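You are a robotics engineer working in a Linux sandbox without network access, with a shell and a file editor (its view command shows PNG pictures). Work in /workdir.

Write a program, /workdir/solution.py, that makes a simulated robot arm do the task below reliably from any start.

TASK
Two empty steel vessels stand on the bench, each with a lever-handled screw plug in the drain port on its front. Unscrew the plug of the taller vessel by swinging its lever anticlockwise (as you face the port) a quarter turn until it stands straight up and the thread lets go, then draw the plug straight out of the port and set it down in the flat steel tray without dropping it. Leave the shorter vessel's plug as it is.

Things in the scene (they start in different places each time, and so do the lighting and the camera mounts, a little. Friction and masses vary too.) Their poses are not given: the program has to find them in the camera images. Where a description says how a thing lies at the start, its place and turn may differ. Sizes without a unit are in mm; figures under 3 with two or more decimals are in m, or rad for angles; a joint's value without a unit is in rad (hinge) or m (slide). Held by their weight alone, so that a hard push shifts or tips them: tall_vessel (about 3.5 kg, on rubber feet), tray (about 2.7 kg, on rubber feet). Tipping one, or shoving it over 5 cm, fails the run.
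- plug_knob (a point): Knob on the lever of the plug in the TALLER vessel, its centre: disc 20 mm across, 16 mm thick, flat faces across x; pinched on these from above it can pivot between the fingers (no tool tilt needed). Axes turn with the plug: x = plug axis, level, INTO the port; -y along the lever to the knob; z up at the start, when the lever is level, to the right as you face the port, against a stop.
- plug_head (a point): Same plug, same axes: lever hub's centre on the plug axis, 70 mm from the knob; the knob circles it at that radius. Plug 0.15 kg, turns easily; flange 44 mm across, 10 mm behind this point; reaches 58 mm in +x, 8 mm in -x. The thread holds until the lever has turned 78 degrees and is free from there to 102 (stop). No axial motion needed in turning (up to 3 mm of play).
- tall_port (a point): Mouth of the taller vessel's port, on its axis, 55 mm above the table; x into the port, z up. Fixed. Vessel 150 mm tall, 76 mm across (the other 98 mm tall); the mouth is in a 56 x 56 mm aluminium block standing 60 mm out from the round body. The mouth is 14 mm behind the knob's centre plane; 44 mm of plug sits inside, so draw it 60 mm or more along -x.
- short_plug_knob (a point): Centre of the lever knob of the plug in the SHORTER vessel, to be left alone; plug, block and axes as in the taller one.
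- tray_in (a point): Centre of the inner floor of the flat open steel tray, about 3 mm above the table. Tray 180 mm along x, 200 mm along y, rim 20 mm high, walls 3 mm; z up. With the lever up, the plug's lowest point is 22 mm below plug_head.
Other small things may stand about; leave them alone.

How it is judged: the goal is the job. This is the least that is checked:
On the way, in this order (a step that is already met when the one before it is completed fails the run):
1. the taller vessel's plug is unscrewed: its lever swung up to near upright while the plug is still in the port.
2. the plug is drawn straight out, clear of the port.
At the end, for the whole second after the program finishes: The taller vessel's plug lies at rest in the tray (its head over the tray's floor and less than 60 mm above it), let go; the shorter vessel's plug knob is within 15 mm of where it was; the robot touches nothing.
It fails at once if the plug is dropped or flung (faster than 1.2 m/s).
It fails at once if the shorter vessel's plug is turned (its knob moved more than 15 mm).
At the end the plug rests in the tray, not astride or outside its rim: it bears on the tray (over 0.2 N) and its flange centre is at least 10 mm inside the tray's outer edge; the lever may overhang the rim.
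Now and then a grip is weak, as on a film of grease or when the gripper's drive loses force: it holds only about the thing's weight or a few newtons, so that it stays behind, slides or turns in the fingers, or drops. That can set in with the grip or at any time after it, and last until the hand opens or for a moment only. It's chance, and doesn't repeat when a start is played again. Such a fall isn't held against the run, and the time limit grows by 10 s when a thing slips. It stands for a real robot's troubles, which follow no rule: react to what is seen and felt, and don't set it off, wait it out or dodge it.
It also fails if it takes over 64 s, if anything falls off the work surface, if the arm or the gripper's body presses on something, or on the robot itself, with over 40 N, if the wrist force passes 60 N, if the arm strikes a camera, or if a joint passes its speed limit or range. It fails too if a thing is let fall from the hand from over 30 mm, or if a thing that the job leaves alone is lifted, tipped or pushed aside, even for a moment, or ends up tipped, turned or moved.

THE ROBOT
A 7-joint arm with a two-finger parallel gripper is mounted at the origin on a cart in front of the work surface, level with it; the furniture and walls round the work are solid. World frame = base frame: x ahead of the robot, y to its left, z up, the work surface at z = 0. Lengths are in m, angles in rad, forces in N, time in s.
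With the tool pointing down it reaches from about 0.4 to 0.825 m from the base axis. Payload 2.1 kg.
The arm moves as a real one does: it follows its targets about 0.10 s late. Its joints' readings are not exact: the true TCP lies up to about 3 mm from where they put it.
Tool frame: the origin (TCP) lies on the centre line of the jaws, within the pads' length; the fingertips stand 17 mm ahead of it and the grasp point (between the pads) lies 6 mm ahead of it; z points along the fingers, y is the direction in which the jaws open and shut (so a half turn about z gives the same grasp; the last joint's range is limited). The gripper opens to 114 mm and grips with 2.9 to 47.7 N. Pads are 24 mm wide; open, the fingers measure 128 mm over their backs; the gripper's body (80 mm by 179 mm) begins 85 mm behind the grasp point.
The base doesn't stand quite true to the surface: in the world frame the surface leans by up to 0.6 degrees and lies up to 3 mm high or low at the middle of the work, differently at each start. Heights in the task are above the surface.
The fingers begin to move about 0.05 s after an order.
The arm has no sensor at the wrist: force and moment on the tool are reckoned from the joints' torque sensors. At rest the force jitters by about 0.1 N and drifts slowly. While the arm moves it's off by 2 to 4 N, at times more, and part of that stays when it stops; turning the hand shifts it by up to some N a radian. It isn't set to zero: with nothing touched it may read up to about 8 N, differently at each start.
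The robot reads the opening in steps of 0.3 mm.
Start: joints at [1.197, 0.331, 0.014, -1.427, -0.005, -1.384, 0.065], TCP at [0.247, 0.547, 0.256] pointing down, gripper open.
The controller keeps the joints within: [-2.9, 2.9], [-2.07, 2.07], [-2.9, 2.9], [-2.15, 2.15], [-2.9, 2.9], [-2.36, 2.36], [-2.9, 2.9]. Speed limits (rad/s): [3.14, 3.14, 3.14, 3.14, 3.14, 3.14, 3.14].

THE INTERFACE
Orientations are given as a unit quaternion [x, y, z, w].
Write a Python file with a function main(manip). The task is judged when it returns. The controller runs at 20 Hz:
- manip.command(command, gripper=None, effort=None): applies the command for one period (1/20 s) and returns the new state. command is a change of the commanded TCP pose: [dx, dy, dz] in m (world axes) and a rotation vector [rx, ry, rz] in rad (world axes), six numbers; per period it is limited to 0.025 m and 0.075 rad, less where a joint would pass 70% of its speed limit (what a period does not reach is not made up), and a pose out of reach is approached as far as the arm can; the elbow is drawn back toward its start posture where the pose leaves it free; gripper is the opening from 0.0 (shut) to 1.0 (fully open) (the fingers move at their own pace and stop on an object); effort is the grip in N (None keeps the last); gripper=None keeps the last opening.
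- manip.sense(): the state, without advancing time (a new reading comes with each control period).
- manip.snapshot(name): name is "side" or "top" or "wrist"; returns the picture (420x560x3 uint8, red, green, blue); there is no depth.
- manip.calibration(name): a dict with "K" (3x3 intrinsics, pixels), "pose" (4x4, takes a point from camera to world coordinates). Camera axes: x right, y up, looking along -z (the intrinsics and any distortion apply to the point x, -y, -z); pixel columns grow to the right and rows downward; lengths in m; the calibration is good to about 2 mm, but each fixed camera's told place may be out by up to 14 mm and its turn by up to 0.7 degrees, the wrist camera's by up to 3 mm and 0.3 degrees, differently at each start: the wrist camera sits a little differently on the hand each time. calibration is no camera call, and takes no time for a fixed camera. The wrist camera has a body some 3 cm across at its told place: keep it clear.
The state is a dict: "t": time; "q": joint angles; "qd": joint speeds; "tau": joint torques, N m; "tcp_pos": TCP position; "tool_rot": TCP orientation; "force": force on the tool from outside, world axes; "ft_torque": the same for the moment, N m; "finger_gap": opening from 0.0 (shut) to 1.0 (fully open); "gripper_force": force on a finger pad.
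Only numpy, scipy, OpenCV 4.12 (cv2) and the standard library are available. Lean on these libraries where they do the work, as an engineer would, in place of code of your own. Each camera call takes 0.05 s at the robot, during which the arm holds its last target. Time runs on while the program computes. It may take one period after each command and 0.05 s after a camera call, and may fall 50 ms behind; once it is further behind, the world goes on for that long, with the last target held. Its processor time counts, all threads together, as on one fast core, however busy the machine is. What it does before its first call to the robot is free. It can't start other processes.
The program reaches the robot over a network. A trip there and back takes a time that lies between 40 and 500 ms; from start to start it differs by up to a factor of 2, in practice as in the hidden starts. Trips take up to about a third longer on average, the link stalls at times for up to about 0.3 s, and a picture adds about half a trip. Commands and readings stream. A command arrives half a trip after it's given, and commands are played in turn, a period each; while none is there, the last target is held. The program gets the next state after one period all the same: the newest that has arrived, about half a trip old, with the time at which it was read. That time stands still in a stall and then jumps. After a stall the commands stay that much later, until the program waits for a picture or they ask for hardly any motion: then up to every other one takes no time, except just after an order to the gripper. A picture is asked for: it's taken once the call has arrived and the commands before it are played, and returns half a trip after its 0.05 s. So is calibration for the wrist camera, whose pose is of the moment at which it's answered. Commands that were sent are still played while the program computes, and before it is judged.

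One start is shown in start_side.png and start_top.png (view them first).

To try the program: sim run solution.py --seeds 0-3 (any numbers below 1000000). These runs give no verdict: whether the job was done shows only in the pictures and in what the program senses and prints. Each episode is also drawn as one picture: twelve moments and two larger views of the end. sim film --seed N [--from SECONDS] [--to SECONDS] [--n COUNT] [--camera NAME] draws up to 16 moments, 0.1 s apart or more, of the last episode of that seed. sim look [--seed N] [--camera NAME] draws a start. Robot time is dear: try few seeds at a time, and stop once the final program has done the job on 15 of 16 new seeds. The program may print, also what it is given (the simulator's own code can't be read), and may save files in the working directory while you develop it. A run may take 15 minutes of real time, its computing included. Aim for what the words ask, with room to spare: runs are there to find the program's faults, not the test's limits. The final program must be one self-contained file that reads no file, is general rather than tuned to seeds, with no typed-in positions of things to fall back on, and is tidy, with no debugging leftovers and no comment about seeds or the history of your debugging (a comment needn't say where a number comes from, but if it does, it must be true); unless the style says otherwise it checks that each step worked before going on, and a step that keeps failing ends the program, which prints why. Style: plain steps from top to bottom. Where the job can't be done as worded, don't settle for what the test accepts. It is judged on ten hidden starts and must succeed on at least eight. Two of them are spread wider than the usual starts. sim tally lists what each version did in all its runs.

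View /workdir/start_side.png

View /workdir/start_top.png

```bash
cd /workdir; ls -la; sim --help; python3 -c "import scipy,numpy,cv2;print(scipy.__version__,numpy.__version__,cv2.__version__)"; nproc
```

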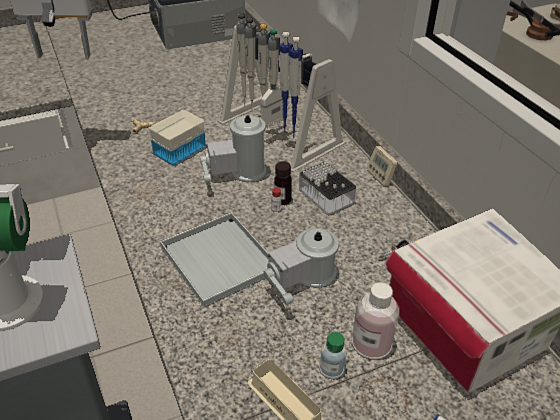

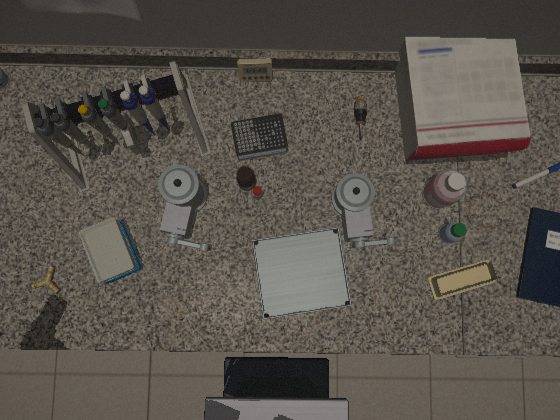

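```text
total 860
drwxr-xr-x  3 agent agent   4096 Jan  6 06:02 .
drwxr-xr-x 23 root  root    4096 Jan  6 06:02 ..
drwxr-xr-x  2 agent agent   4096 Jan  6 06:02 pics
-rw-r--r--  1 agent agent 426046 Jan  1  1970 start_side.png
-rw-r--r--  1 agent agent 437020 Jan  1  1970 start_top.png
usage: sim [-h] {run,look,film,tally} ...

positional arguments:
  {run,look,film,tally}

options:
  -h, --help            show this help message and exit
1.16.1 2.3.5 4.12.0
4
```

```bash
cd /workdir; for c in run look film tally; do sim $c --help; done; for s in 1 2 3 4 5 6; do sim look --seed $s; done; ls pics
```

```text
usage: sim run [-h] [--seeds SEEDS] [--film] program

positional arguments:
  program

options:
  -h, --help     show this help message and exit
  --seeds SEEDS
  --film
usage: sim look [-h] [--seed SEED] [--camera CAMERA]

options:
  -h, --help       show this help message and exit
  --seed SEED
  --camera CAMERA
usage: sim film [-h] [--seed SEED] [--from START] [--to STOP] [--n N]
                [--camera CAMERA]

options:
  -h, --help       show this help message and exit
  --seed SEED
  --from START
  --to STOP
  --n N
  --camera CAMERA
usage: sim tally [-h] [program]

positional arguments:
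  program

options:
  -h, --help  show this help message and exit
picture: /workdir/pics/look_1.png
picture: /workdir/pics/look_2.png
picture: /workdir/pics/look_3.png
picture: /workdir/pics/look_4.png
picture: /workdir/pics/look_5.png
picture: /workdir/pics/look_6.png
look_1.png
look_2.png
look_3.png
look_4.png
look_5.png
look_6.png
```

```bash
cd /workdir; python3 -c "
import cv2,numpy as np
ims=[cv2.imread(f'pics/look_{i}.png') for i in range(1,7)]
print(ims[0].shape)
cv2.imwrite('m.png',np.vstack(ims[:3]));cv2.imwrite('m2.png',np.vstack(ims[3:]))"
```

View /workdir/m.png

View /workdir/m2.png

```text
(420, 560, 3)
```

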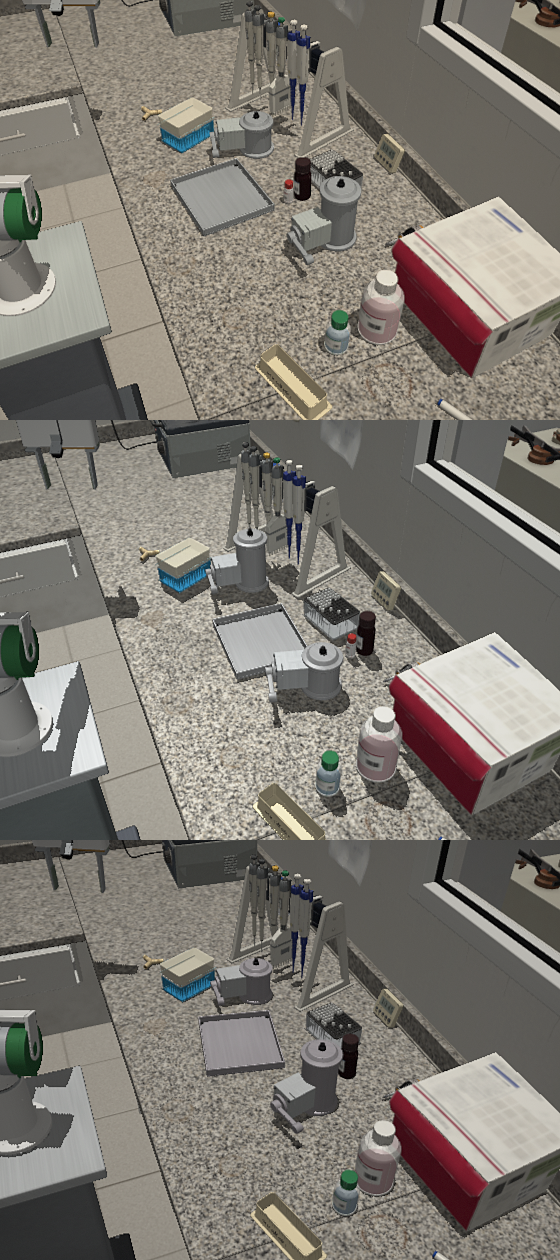

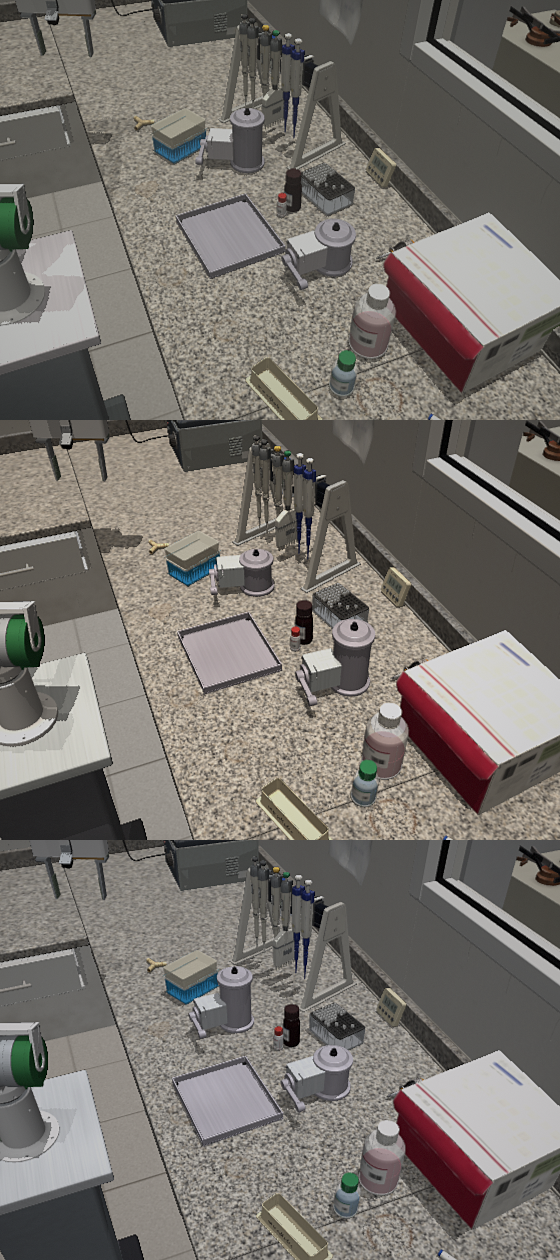

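```bash
cd /workdir; mkdir -p data; cat > probe0.py <<'E'
import numpy as np, cv2, pickle
def main(manip):
    np.set_printoptions(precision=4,suppress=True)
    s=manip.sense(); print(s)
    for n in ('top','side','wrist'):
        print(n,manip.calibration(n),manip.sense()['t'])
        cv2.imwrite(f'data/p0_{n}.png',manip.snapshot(n)[...,::-1]);print(manip.sense()['t'])
E
sim run probe0.py --seeds 0; for s in $(seq 1 12); do sim look --seed $s --camera top >/dev/null; done; ls pics
```

```text
seed 0: ran (2.01 s)
  peaks (forces smoothed over 0.04 s; joint_speed as a share of its limit): {'wrist_N': 0.01, 'joint_speed': 0.0}
  printed:
    {'t': 0.0, 'q': array([ 1.1973,  0.3348,  0.0173, -1.4273, -0.0045, -1.3803,  0.0666]), 'qd': array([-0.001 , -0.0004, -0.0011,  0.0008,  0.0011,  0.0021, -0.0004]), 'tau': array([  0.7092, -21.1921,  -0.4106,  12.829 ,  -0.1953,  -0.704 ,
            -0.0591]), 'tcp_pos': array([0.246 , 0.5488, 0.2529]), 'tool_rot': array([ 0.8398,  0.543 , -0.0007, -0.0003]), 'force': array([ 1.9965,  1.734 , -2.7702]), 'ft_torque': array([ 0.2082, -0.4446, -0.1289]), 'gripper_force': 0.0, 'finger_gap': 1.0000176149374669}
    top {'K': array([[597.7253,   0.    , 286.5212],
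           [  0.    , 597.7253, 208.3702],
           [  0.    ,   0.    ,   1.    ]]), 'pose': array([[-0.0031,  0.9909, -0.1345,  0.384 ],
           [-1.    , -0.0036, -0.0037, -0.0033],
           [-0.0042,  0.1345,  0.9909,  1.3741],
           [ 0.    ,  0.    ,  0.    ,  1.    ]])} 0.0
    0.1417
    side {'K': array([[600.3401,   0.    , 268.7012],
           [  0.    , 600.3401, 209.7603],
           [  0.    ,   0.    ,   1.    ]]), 'pose': array([[ 0.9161,  0.2786, -0.2885,  0.1566],
           [-0.4001,  0.5854, -0.7051, -0.9459],
           [-0.0276,  0.7613,  0.6478,  0.913 ],
           [ 0.    ,  0.    ,  0.    ,  1.    ]])} 0.1417
    0.3667
    wrist {'K': array([[389.2543,   0.    , 279.9045],
           [  0.    , 389.2543, 204.3481],
           [  0.    ,   0.    ,   1.    ]]), 'pose': array([[ 0.912 ,  0.3959,  0.1077,  0.2813],
           [-0.4103,  0.8806,  0.2373,  0.619 ],
           [-0.0009, -0.2606,  0.9655,  0.4159],
           [ 0.    ,  0.    ,  0.    ,  1.    ]])} 0.4667
    0.65
1 run
look_1.png
look_10.png
look_11.png
look_12.png
look_13.png
look_14.png
look_15.png
look_16.png
look_17.png
look_18.png
look_2.png
look_3.png
look_4.png
look_5.png
look_6.png
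look_7.png
look_8.png
look_9.png
```

```bash
cd /workdir; python3 -c "
import cv2,numpy as np
ims=[cv2.imread(f'pics/look_{i}.png')[70:370,90:480] for i in range(7,19)]
cv2.imwrite('m.png',np.vstack([np.hstack(ims[i:i+4]) for i in (0,4,8)]))"
```

View /workdir/m.png

View /workdir/data/p0_wrist.png

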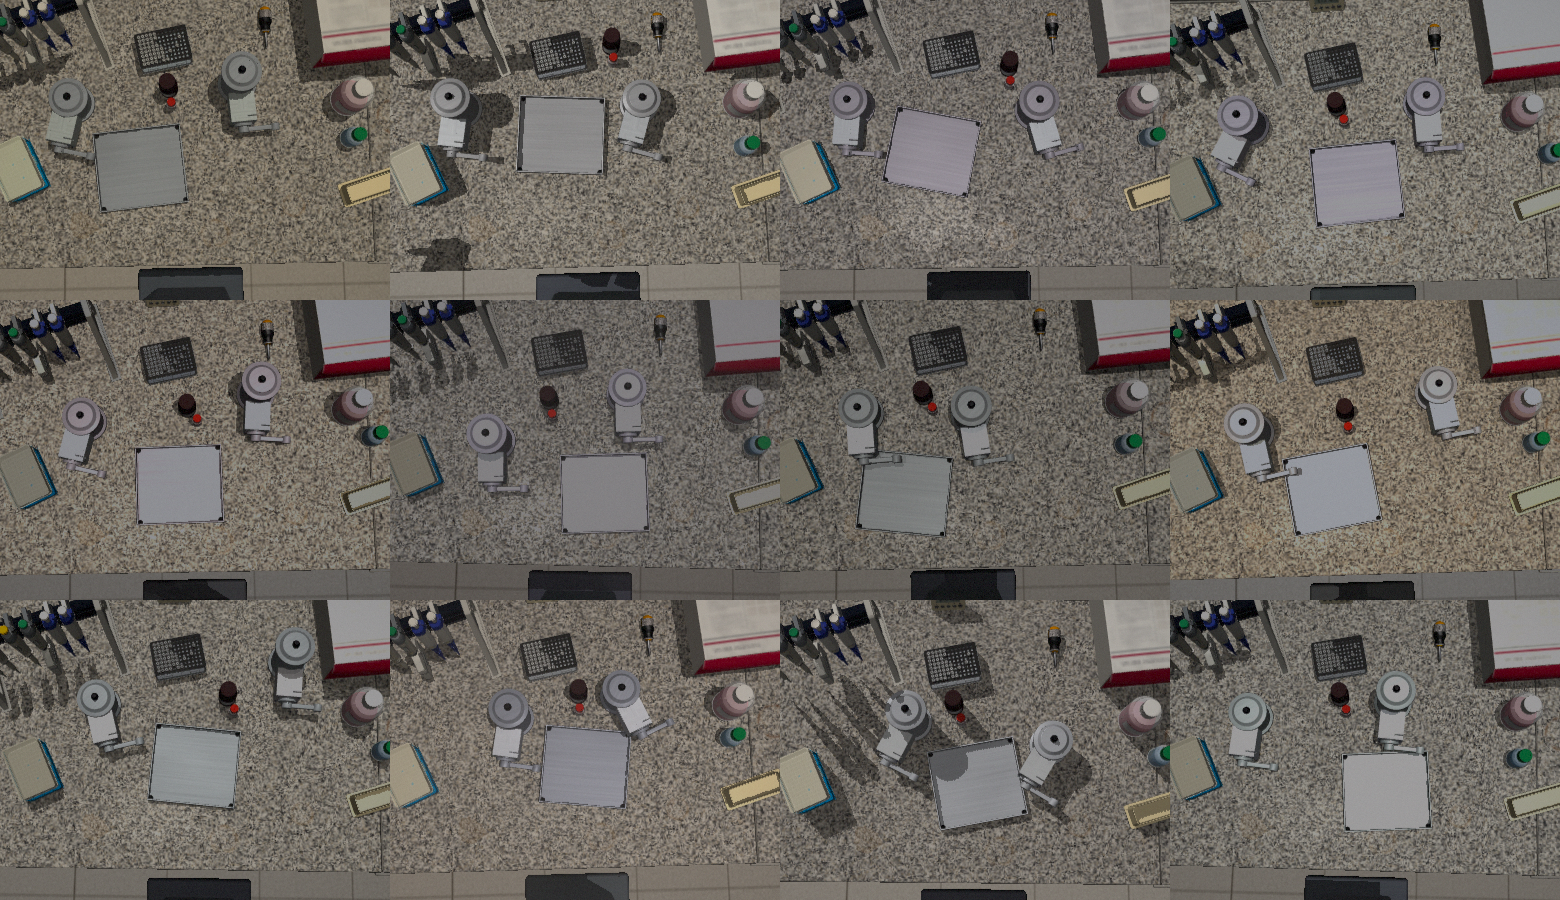

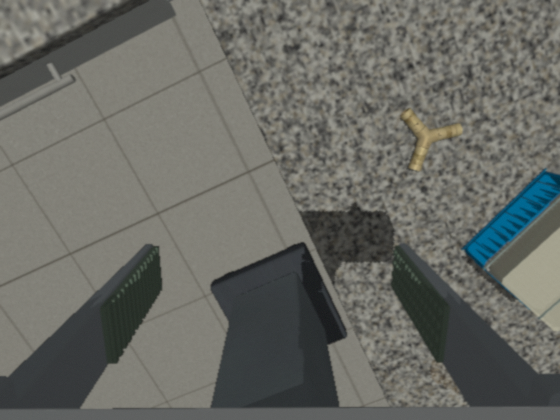

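```bash
cd /workdir; cat > probe1.py <<'E'
import numpy as np, cv2, pickle
from scipy.spatial.transform import Rotation as R
def bp(c,u,v,z):
    K,P=c['K'],c['pose']; d=P[:3,:3]@np.array([(u-K[0,2])/K[0,0],-(v-K[1,2])/K[1,1],-1]); return P[:3,3]+d*(z-P[2,3])/d[2]
def down(yaw,tx=0,ty=0): return R.from_euler('z',yaw)*R.from_euler('x',tx)*R.from_euler('y',ty)*R.from_matrix([[0,1,0],[1,0,0],[0,0,-1]])
def main(manip):
    np.set_printoptions(precision=4,suppress=True)
    s=manip.sense(); cur=[s['tcp_pos'].copy(),R.from_quat(s['tool_rot'])]
    D=[]
    def snap(n):
        im=manip.snapshot(n);c=manip.calibration(n);D.append((n,im,c,manip.sense()))
    def move(p,r,g=None):
        dp=np.array(p)-cur[0]; dr=(r*cur[1].inv()).as_rotvec()
        n=int(max(np.linalg.norm(dp)/0.010,np.linalg.norm(dr)/0.035,10))
        u=np.linspace(0,1,n+1);u=np.diff(3*u**2-2*u**3)
        for k in u: s=manip.command(np.r_[dp*k,dr*k],gripper=g)
        for i in range(12): s=manip.command(np.zeros(6))
        cur[:]=[np.array(p),r]
        print(round(s['t'],2),s['tcp_pos']-p,(R.from_quat(s['tool_rot'])*r.inv()).as_rotvec(),s['q'],s['force'])
    snap('top');snap('side')
    c=D[0][2]; k=bp(c,204,247,.055); l=bp(c,178,183,.15); h=bp(c,175,240,.055);print(k,l,h)
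    move([0.45,0.2,0.30],down(0));snap('wrist')
    move([h[0],h[1]-.04,0.2],down(-.25));snap('wrist')
    move([k[0],k[1],0.11],down(-.25));snap('wrist')
    move([k[0],k[1],0.11],down(-.25),0.35);snap('wrist')
    move([k[0]-.06,k[1],0.11],down(-.25,0,-.6),1);snap('wrist')
    move([k[0]-.06,k[1]-.03,0.16],down(-.25,.5,0),1);snap('wrist')
    move([0.48,-0.04,0.2],down(0),1);snap('wrist')
    move([0.48,-0.22,0.2],down(0),0);snap('wrist');snap('side');snap('top')
    pickle.dump(D,open('data/p1.pk','wb'))
E
sim run probe1.py --seeds 0; python3 -c "
import pickle,cv2,numpy as np
D=pickle.load(open('data/p1.pk','rb'))
ims=[d[1][...,::-1] for d in D[2:11]]
cv2.imwrite('m.png',np.vstack([np.hstack(ims[i:i+3]) for i in (0,3,6)]))"
```

View /workdir/m.png

```text
seed 0: ran (16.77 s)
  peaks (forces smoothed over 0.04 s; joint_speed as a share of its limit): {'wrist_N': 1.48, 'joint_speed': 0.7}
  printed:
    [0.4776 0.1842 0.055 ] [0.6042 0.2269 0.15  ] [0.4933 0.2487 0.055 ]
    2.96 [ 0.0011 -0.0005  0.0025] [ 0.0012 -0.0011  0.0018] [ 0.6585  0.122  -0.1853 -1.5862  0.0232 -1.434  -1.1012] [-1.5896  1.3973 -3.3221]
    4.38 [ 0.0009 -0.0008  0.0022] [ 0.0009 -0.0008 -0.0009] [ 0.5973  0.2585 -0.1574 -1.6547  0.043  -1.2307 -0.8891] [-0.639   1.9884 -4.4756]
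    5.77 [ 0.0018 -0.0007  0.0031] [ 0.0022 -0.0042  0.0006] [ 0.5517  0.2906 -0.1356 -1.8307  0.0459 -1.0185 -0.9235] [-0.1127  1.3868 -3.4669]
    7.17 [ 0.0013 -0.0022  0.0026] [ 0.0005 -0.0012 -0.0019] [ 0.5289  0.2867 -0.1107 -1.8351  0.0366 -1.0205 -0.9153] [-0.858   3.8019 -3.7183]
    8.93 [ 0.0107 -0.0029 -0.0059] [ 0.0338  0.1544 -0.0067] [ 1.605   0.2978 -0.9345 -2.1486 -0.2364 -0.5758 -0.4102] [-0.3969  2.6697 -4.6429]
    10.95 [ 0.0127 -0.001  -0.0055] [0.022  0.1298 0.078 ] [ 0.5568  0.2482 -0.5588 -1.8989  0.7051 -1.1711 -1.6862] [-0.557   1.4909 -0.231 ]
    12.92 [ 0.0127 -0.0003 -0.0053] [-0.0088  0.1525  0.0017] [ 0.314   0.3373 -0.3967 -1.6169  0.1107 -1.3656 -1.6756] [-2.6686  1.5254 -3.2592]
    14.72 [ 0.0129 -0.0008 -0.0063] [-0.0099  0.1542  0.0024] [-0.1024  0.3957 -0.2884 -1.5278  0.0447 -1.3732 -1.9624] [-3.9955  1.6156 -4.4739]
seed 0 drawn, picture: /workdir/pics/film_2_0.png
1 run
```

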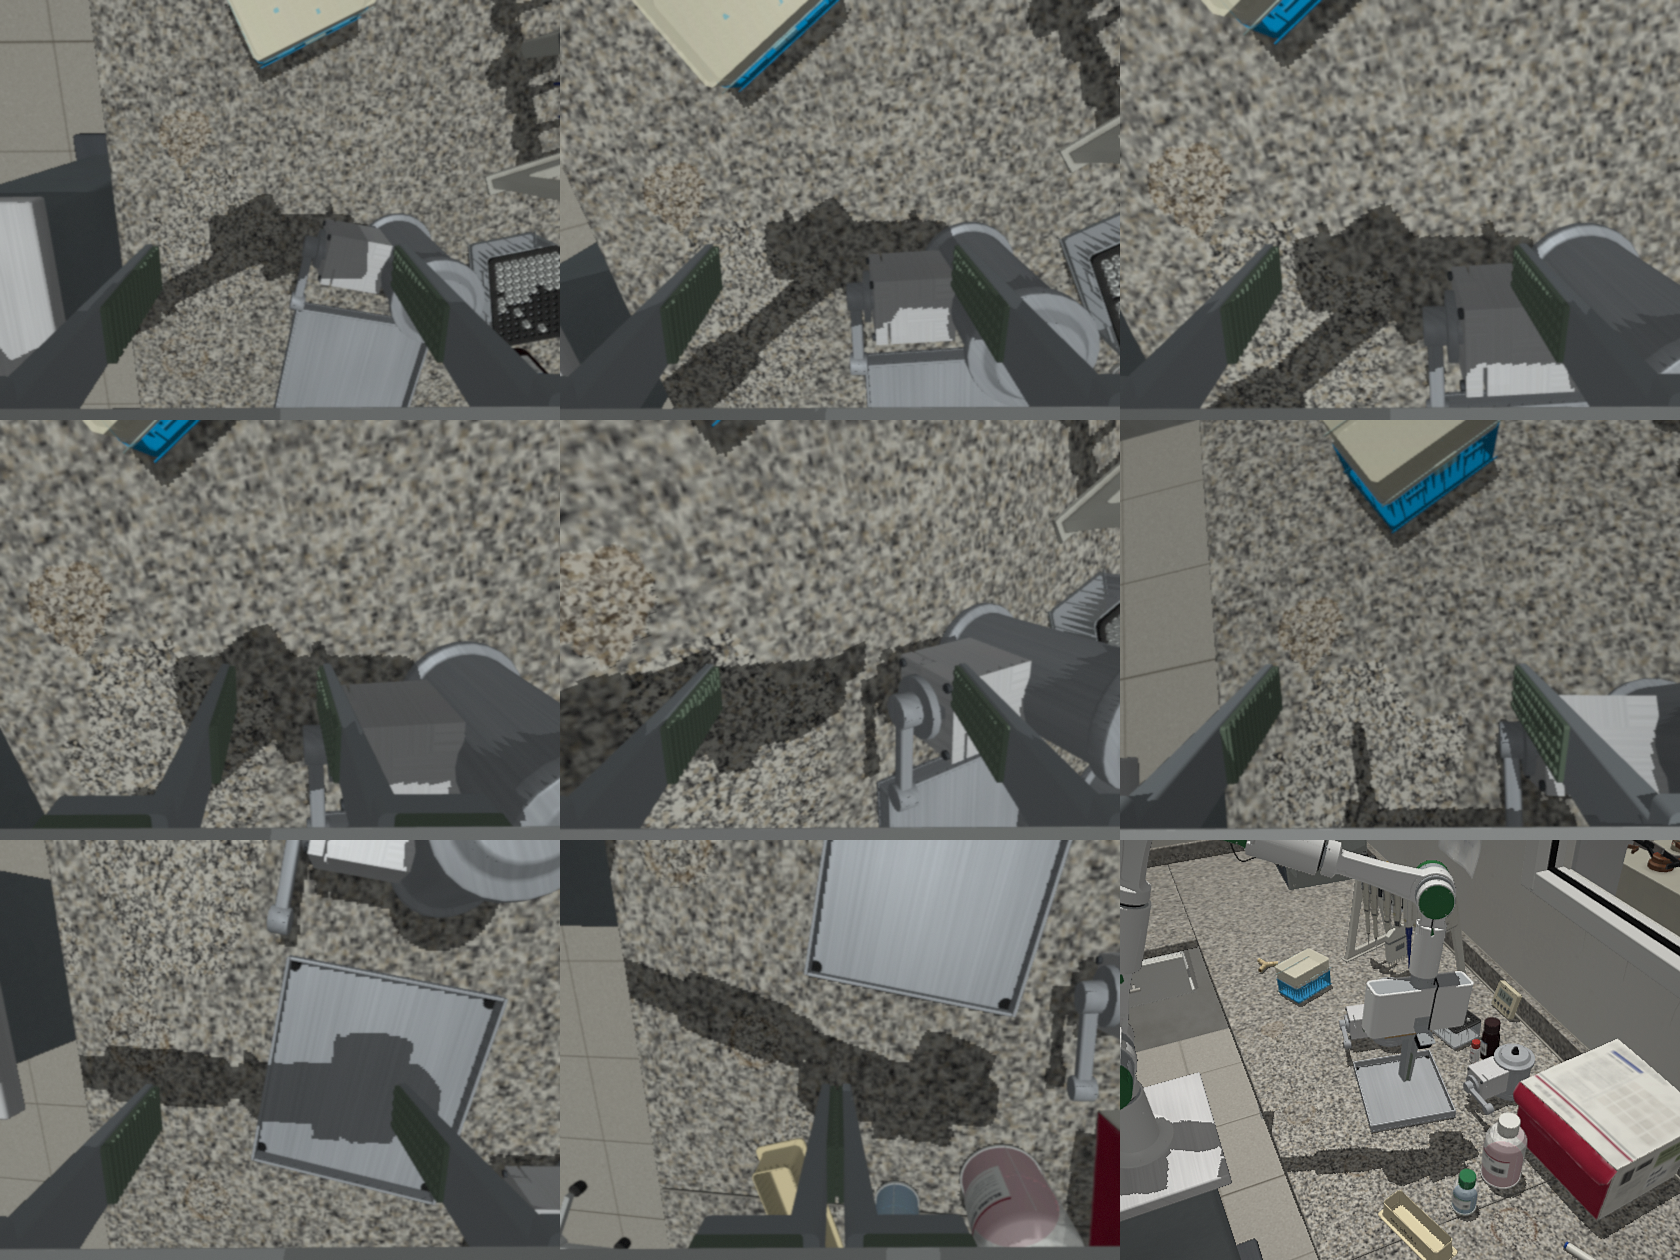

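```bash
cd /workdir; python3 -c "
import pickle,cv2,numpy as np
from scipy.spatial.transform import Rotation as R
np.set_printoptions(precision=4,suppress=True)
D=pickle.load(open('data/p1.pk','rb'))
for n,im,c,s in D:
  if n=='wrist':
    r=R.from_quat(s['tool_rot']);print(r.inv().apply(c['pose'][:3,3]-s['tcp_pos']),(r.inv()*R.from_matrix(c['pose'][:3,:3])).as_rotvec())
f=lambda i,x,y,w,h,k:cv2.resize(D[i][1][y:y+h,x:x+w,::-1],None,fx=k,fy=k,interpolation=cv2.INTER_CUBIC)
cv2.imwrite('m.png',np.vstack([np.hstack([f(0,170,140,280,210,3),f(1,150,90,280,210,3)]),np.hstack([f(6,280,200,280,210,3),f(8,250,0,280,210,3)])]))"
```

View /workdir/m.png

```text
[ 0.0783  0.0032 -0.1631] [2.0811 2.0809 0.2749]
[ 0.0783  0.0032 -0.1631] [2.0811 2.0809 0.2749]
[ 0.0783  0.0032 -0.1631] [2.0811 2.0809 0.2749]
[ 0.0783  0.0032 -0.1631] [2.0811 2.0809 0.2749]
[ 0.0783  0.0032 -0.1631] [2.0811 2.081  0.275 ]
[ 0.0783  0.0032 -0.1631] [2.0811 2.0809 0.2749]
[ 0.0783  0.0032 -0.1631] [2.0811 2.0809 0.2749]
[ 0.0783  0.0032 -0.1631] [2.0811 2.0809 0.2749]
```

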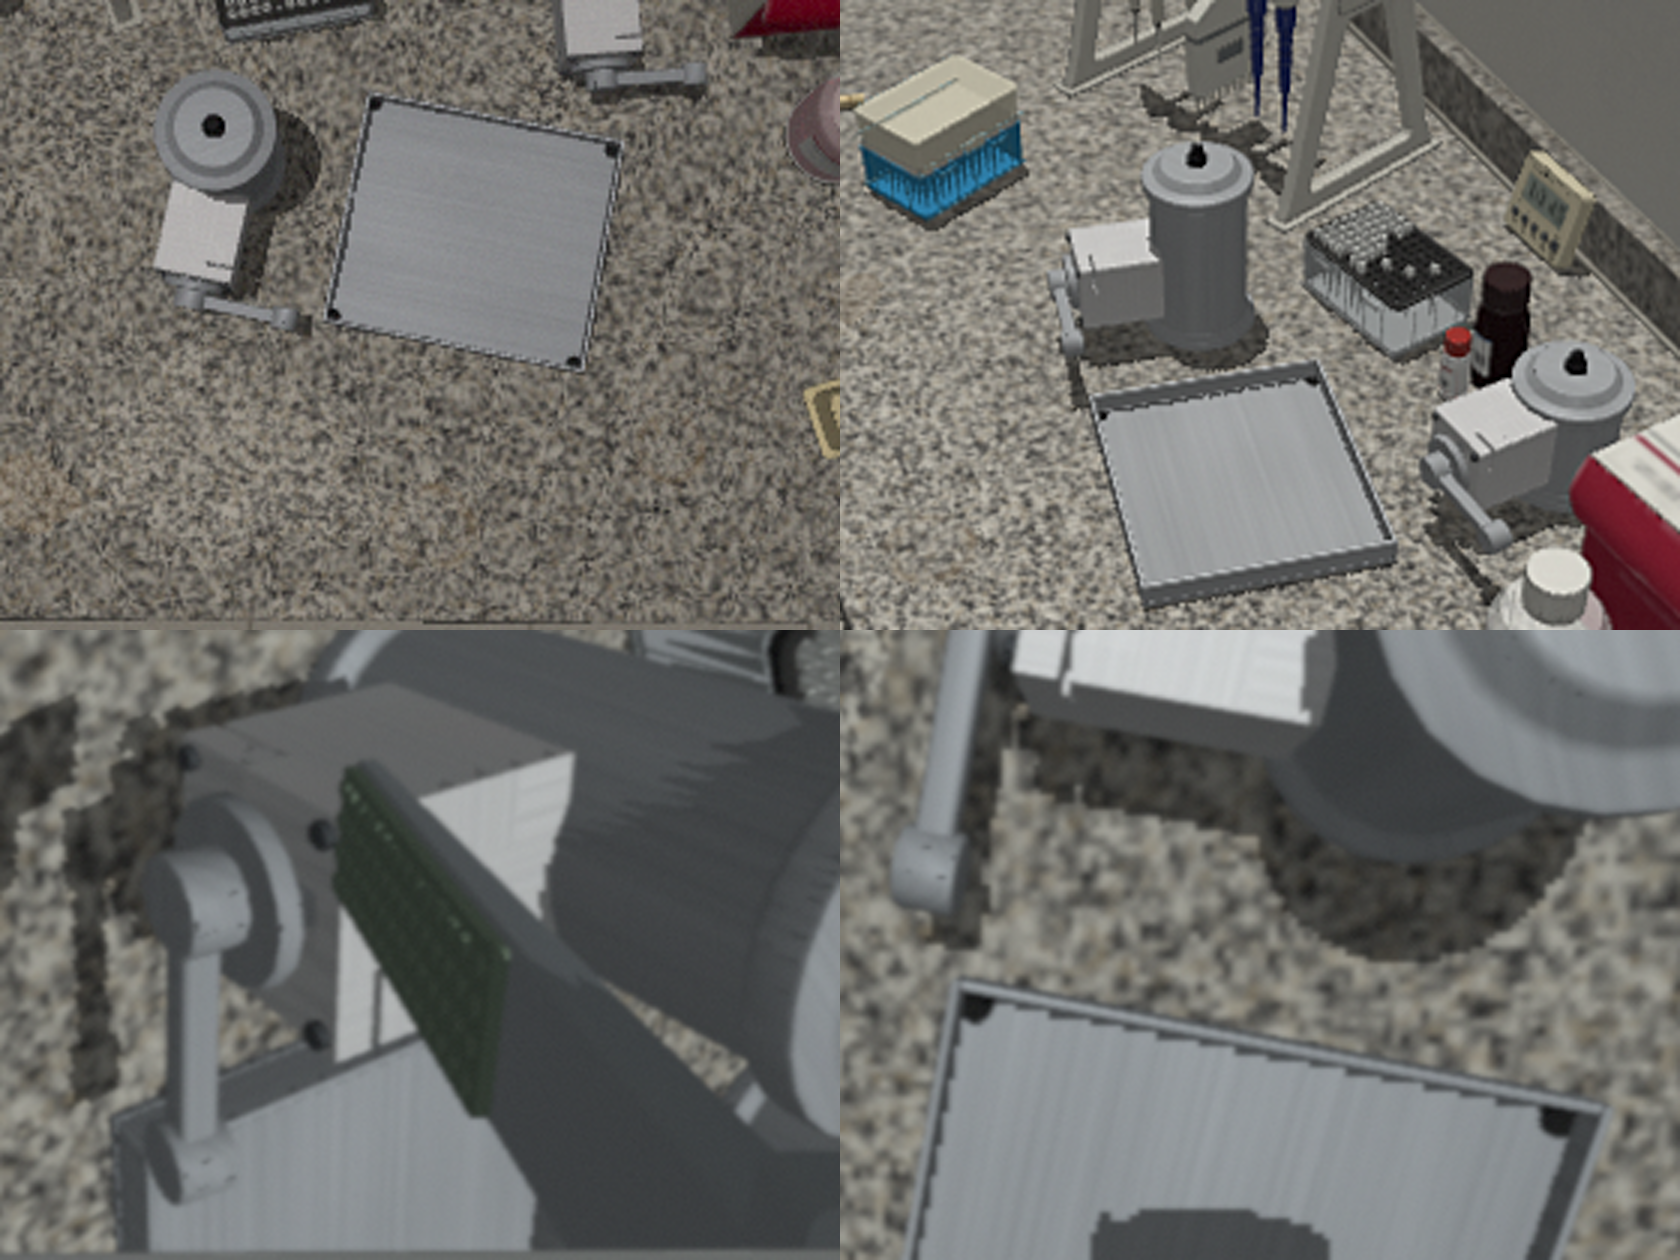

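```bash
cd /workdir; mkdir -p looks; for s in $(seq 20 59); do for c in top side; do p=$(sim look --seed $s --camera $c | awk '{print $2}'); mv $p looks/${c}_$s.png; done; done; ls looks | wc -l
python3 -c "
import pickle,cv2,numpy as np
D=pickle.load(open('data/p1.pk','rb'))
ims=[D[0][1],D[3][1],D[8][1],cv2.imread('looks/top_20.png')[...,::-1]]
rows=[]
for im in ims:
  f=np.log(im.astype('f4')+8); L=f.mean(2)
  c=cv2.GaussianBlur(f[...,2]-f[...,0],(0,0),1);c2=cv2.GaussianBlur(f[...,1]-L,(0,0),1)
  t=cv2.GaussianBlur(np.abs(L-cv2.medianBlur(L,5)),(0,0),1.5)
  rows.append(np.hstack([(c-np.median(c))*600+128,(c2-np.median(c2))*2000+128,t*2500]))
cv2.imwrite('m.png',np.clip(np.vstack(rows),0,255).astype('u1'))"
```

View /workdir/m.png

```text
80
```

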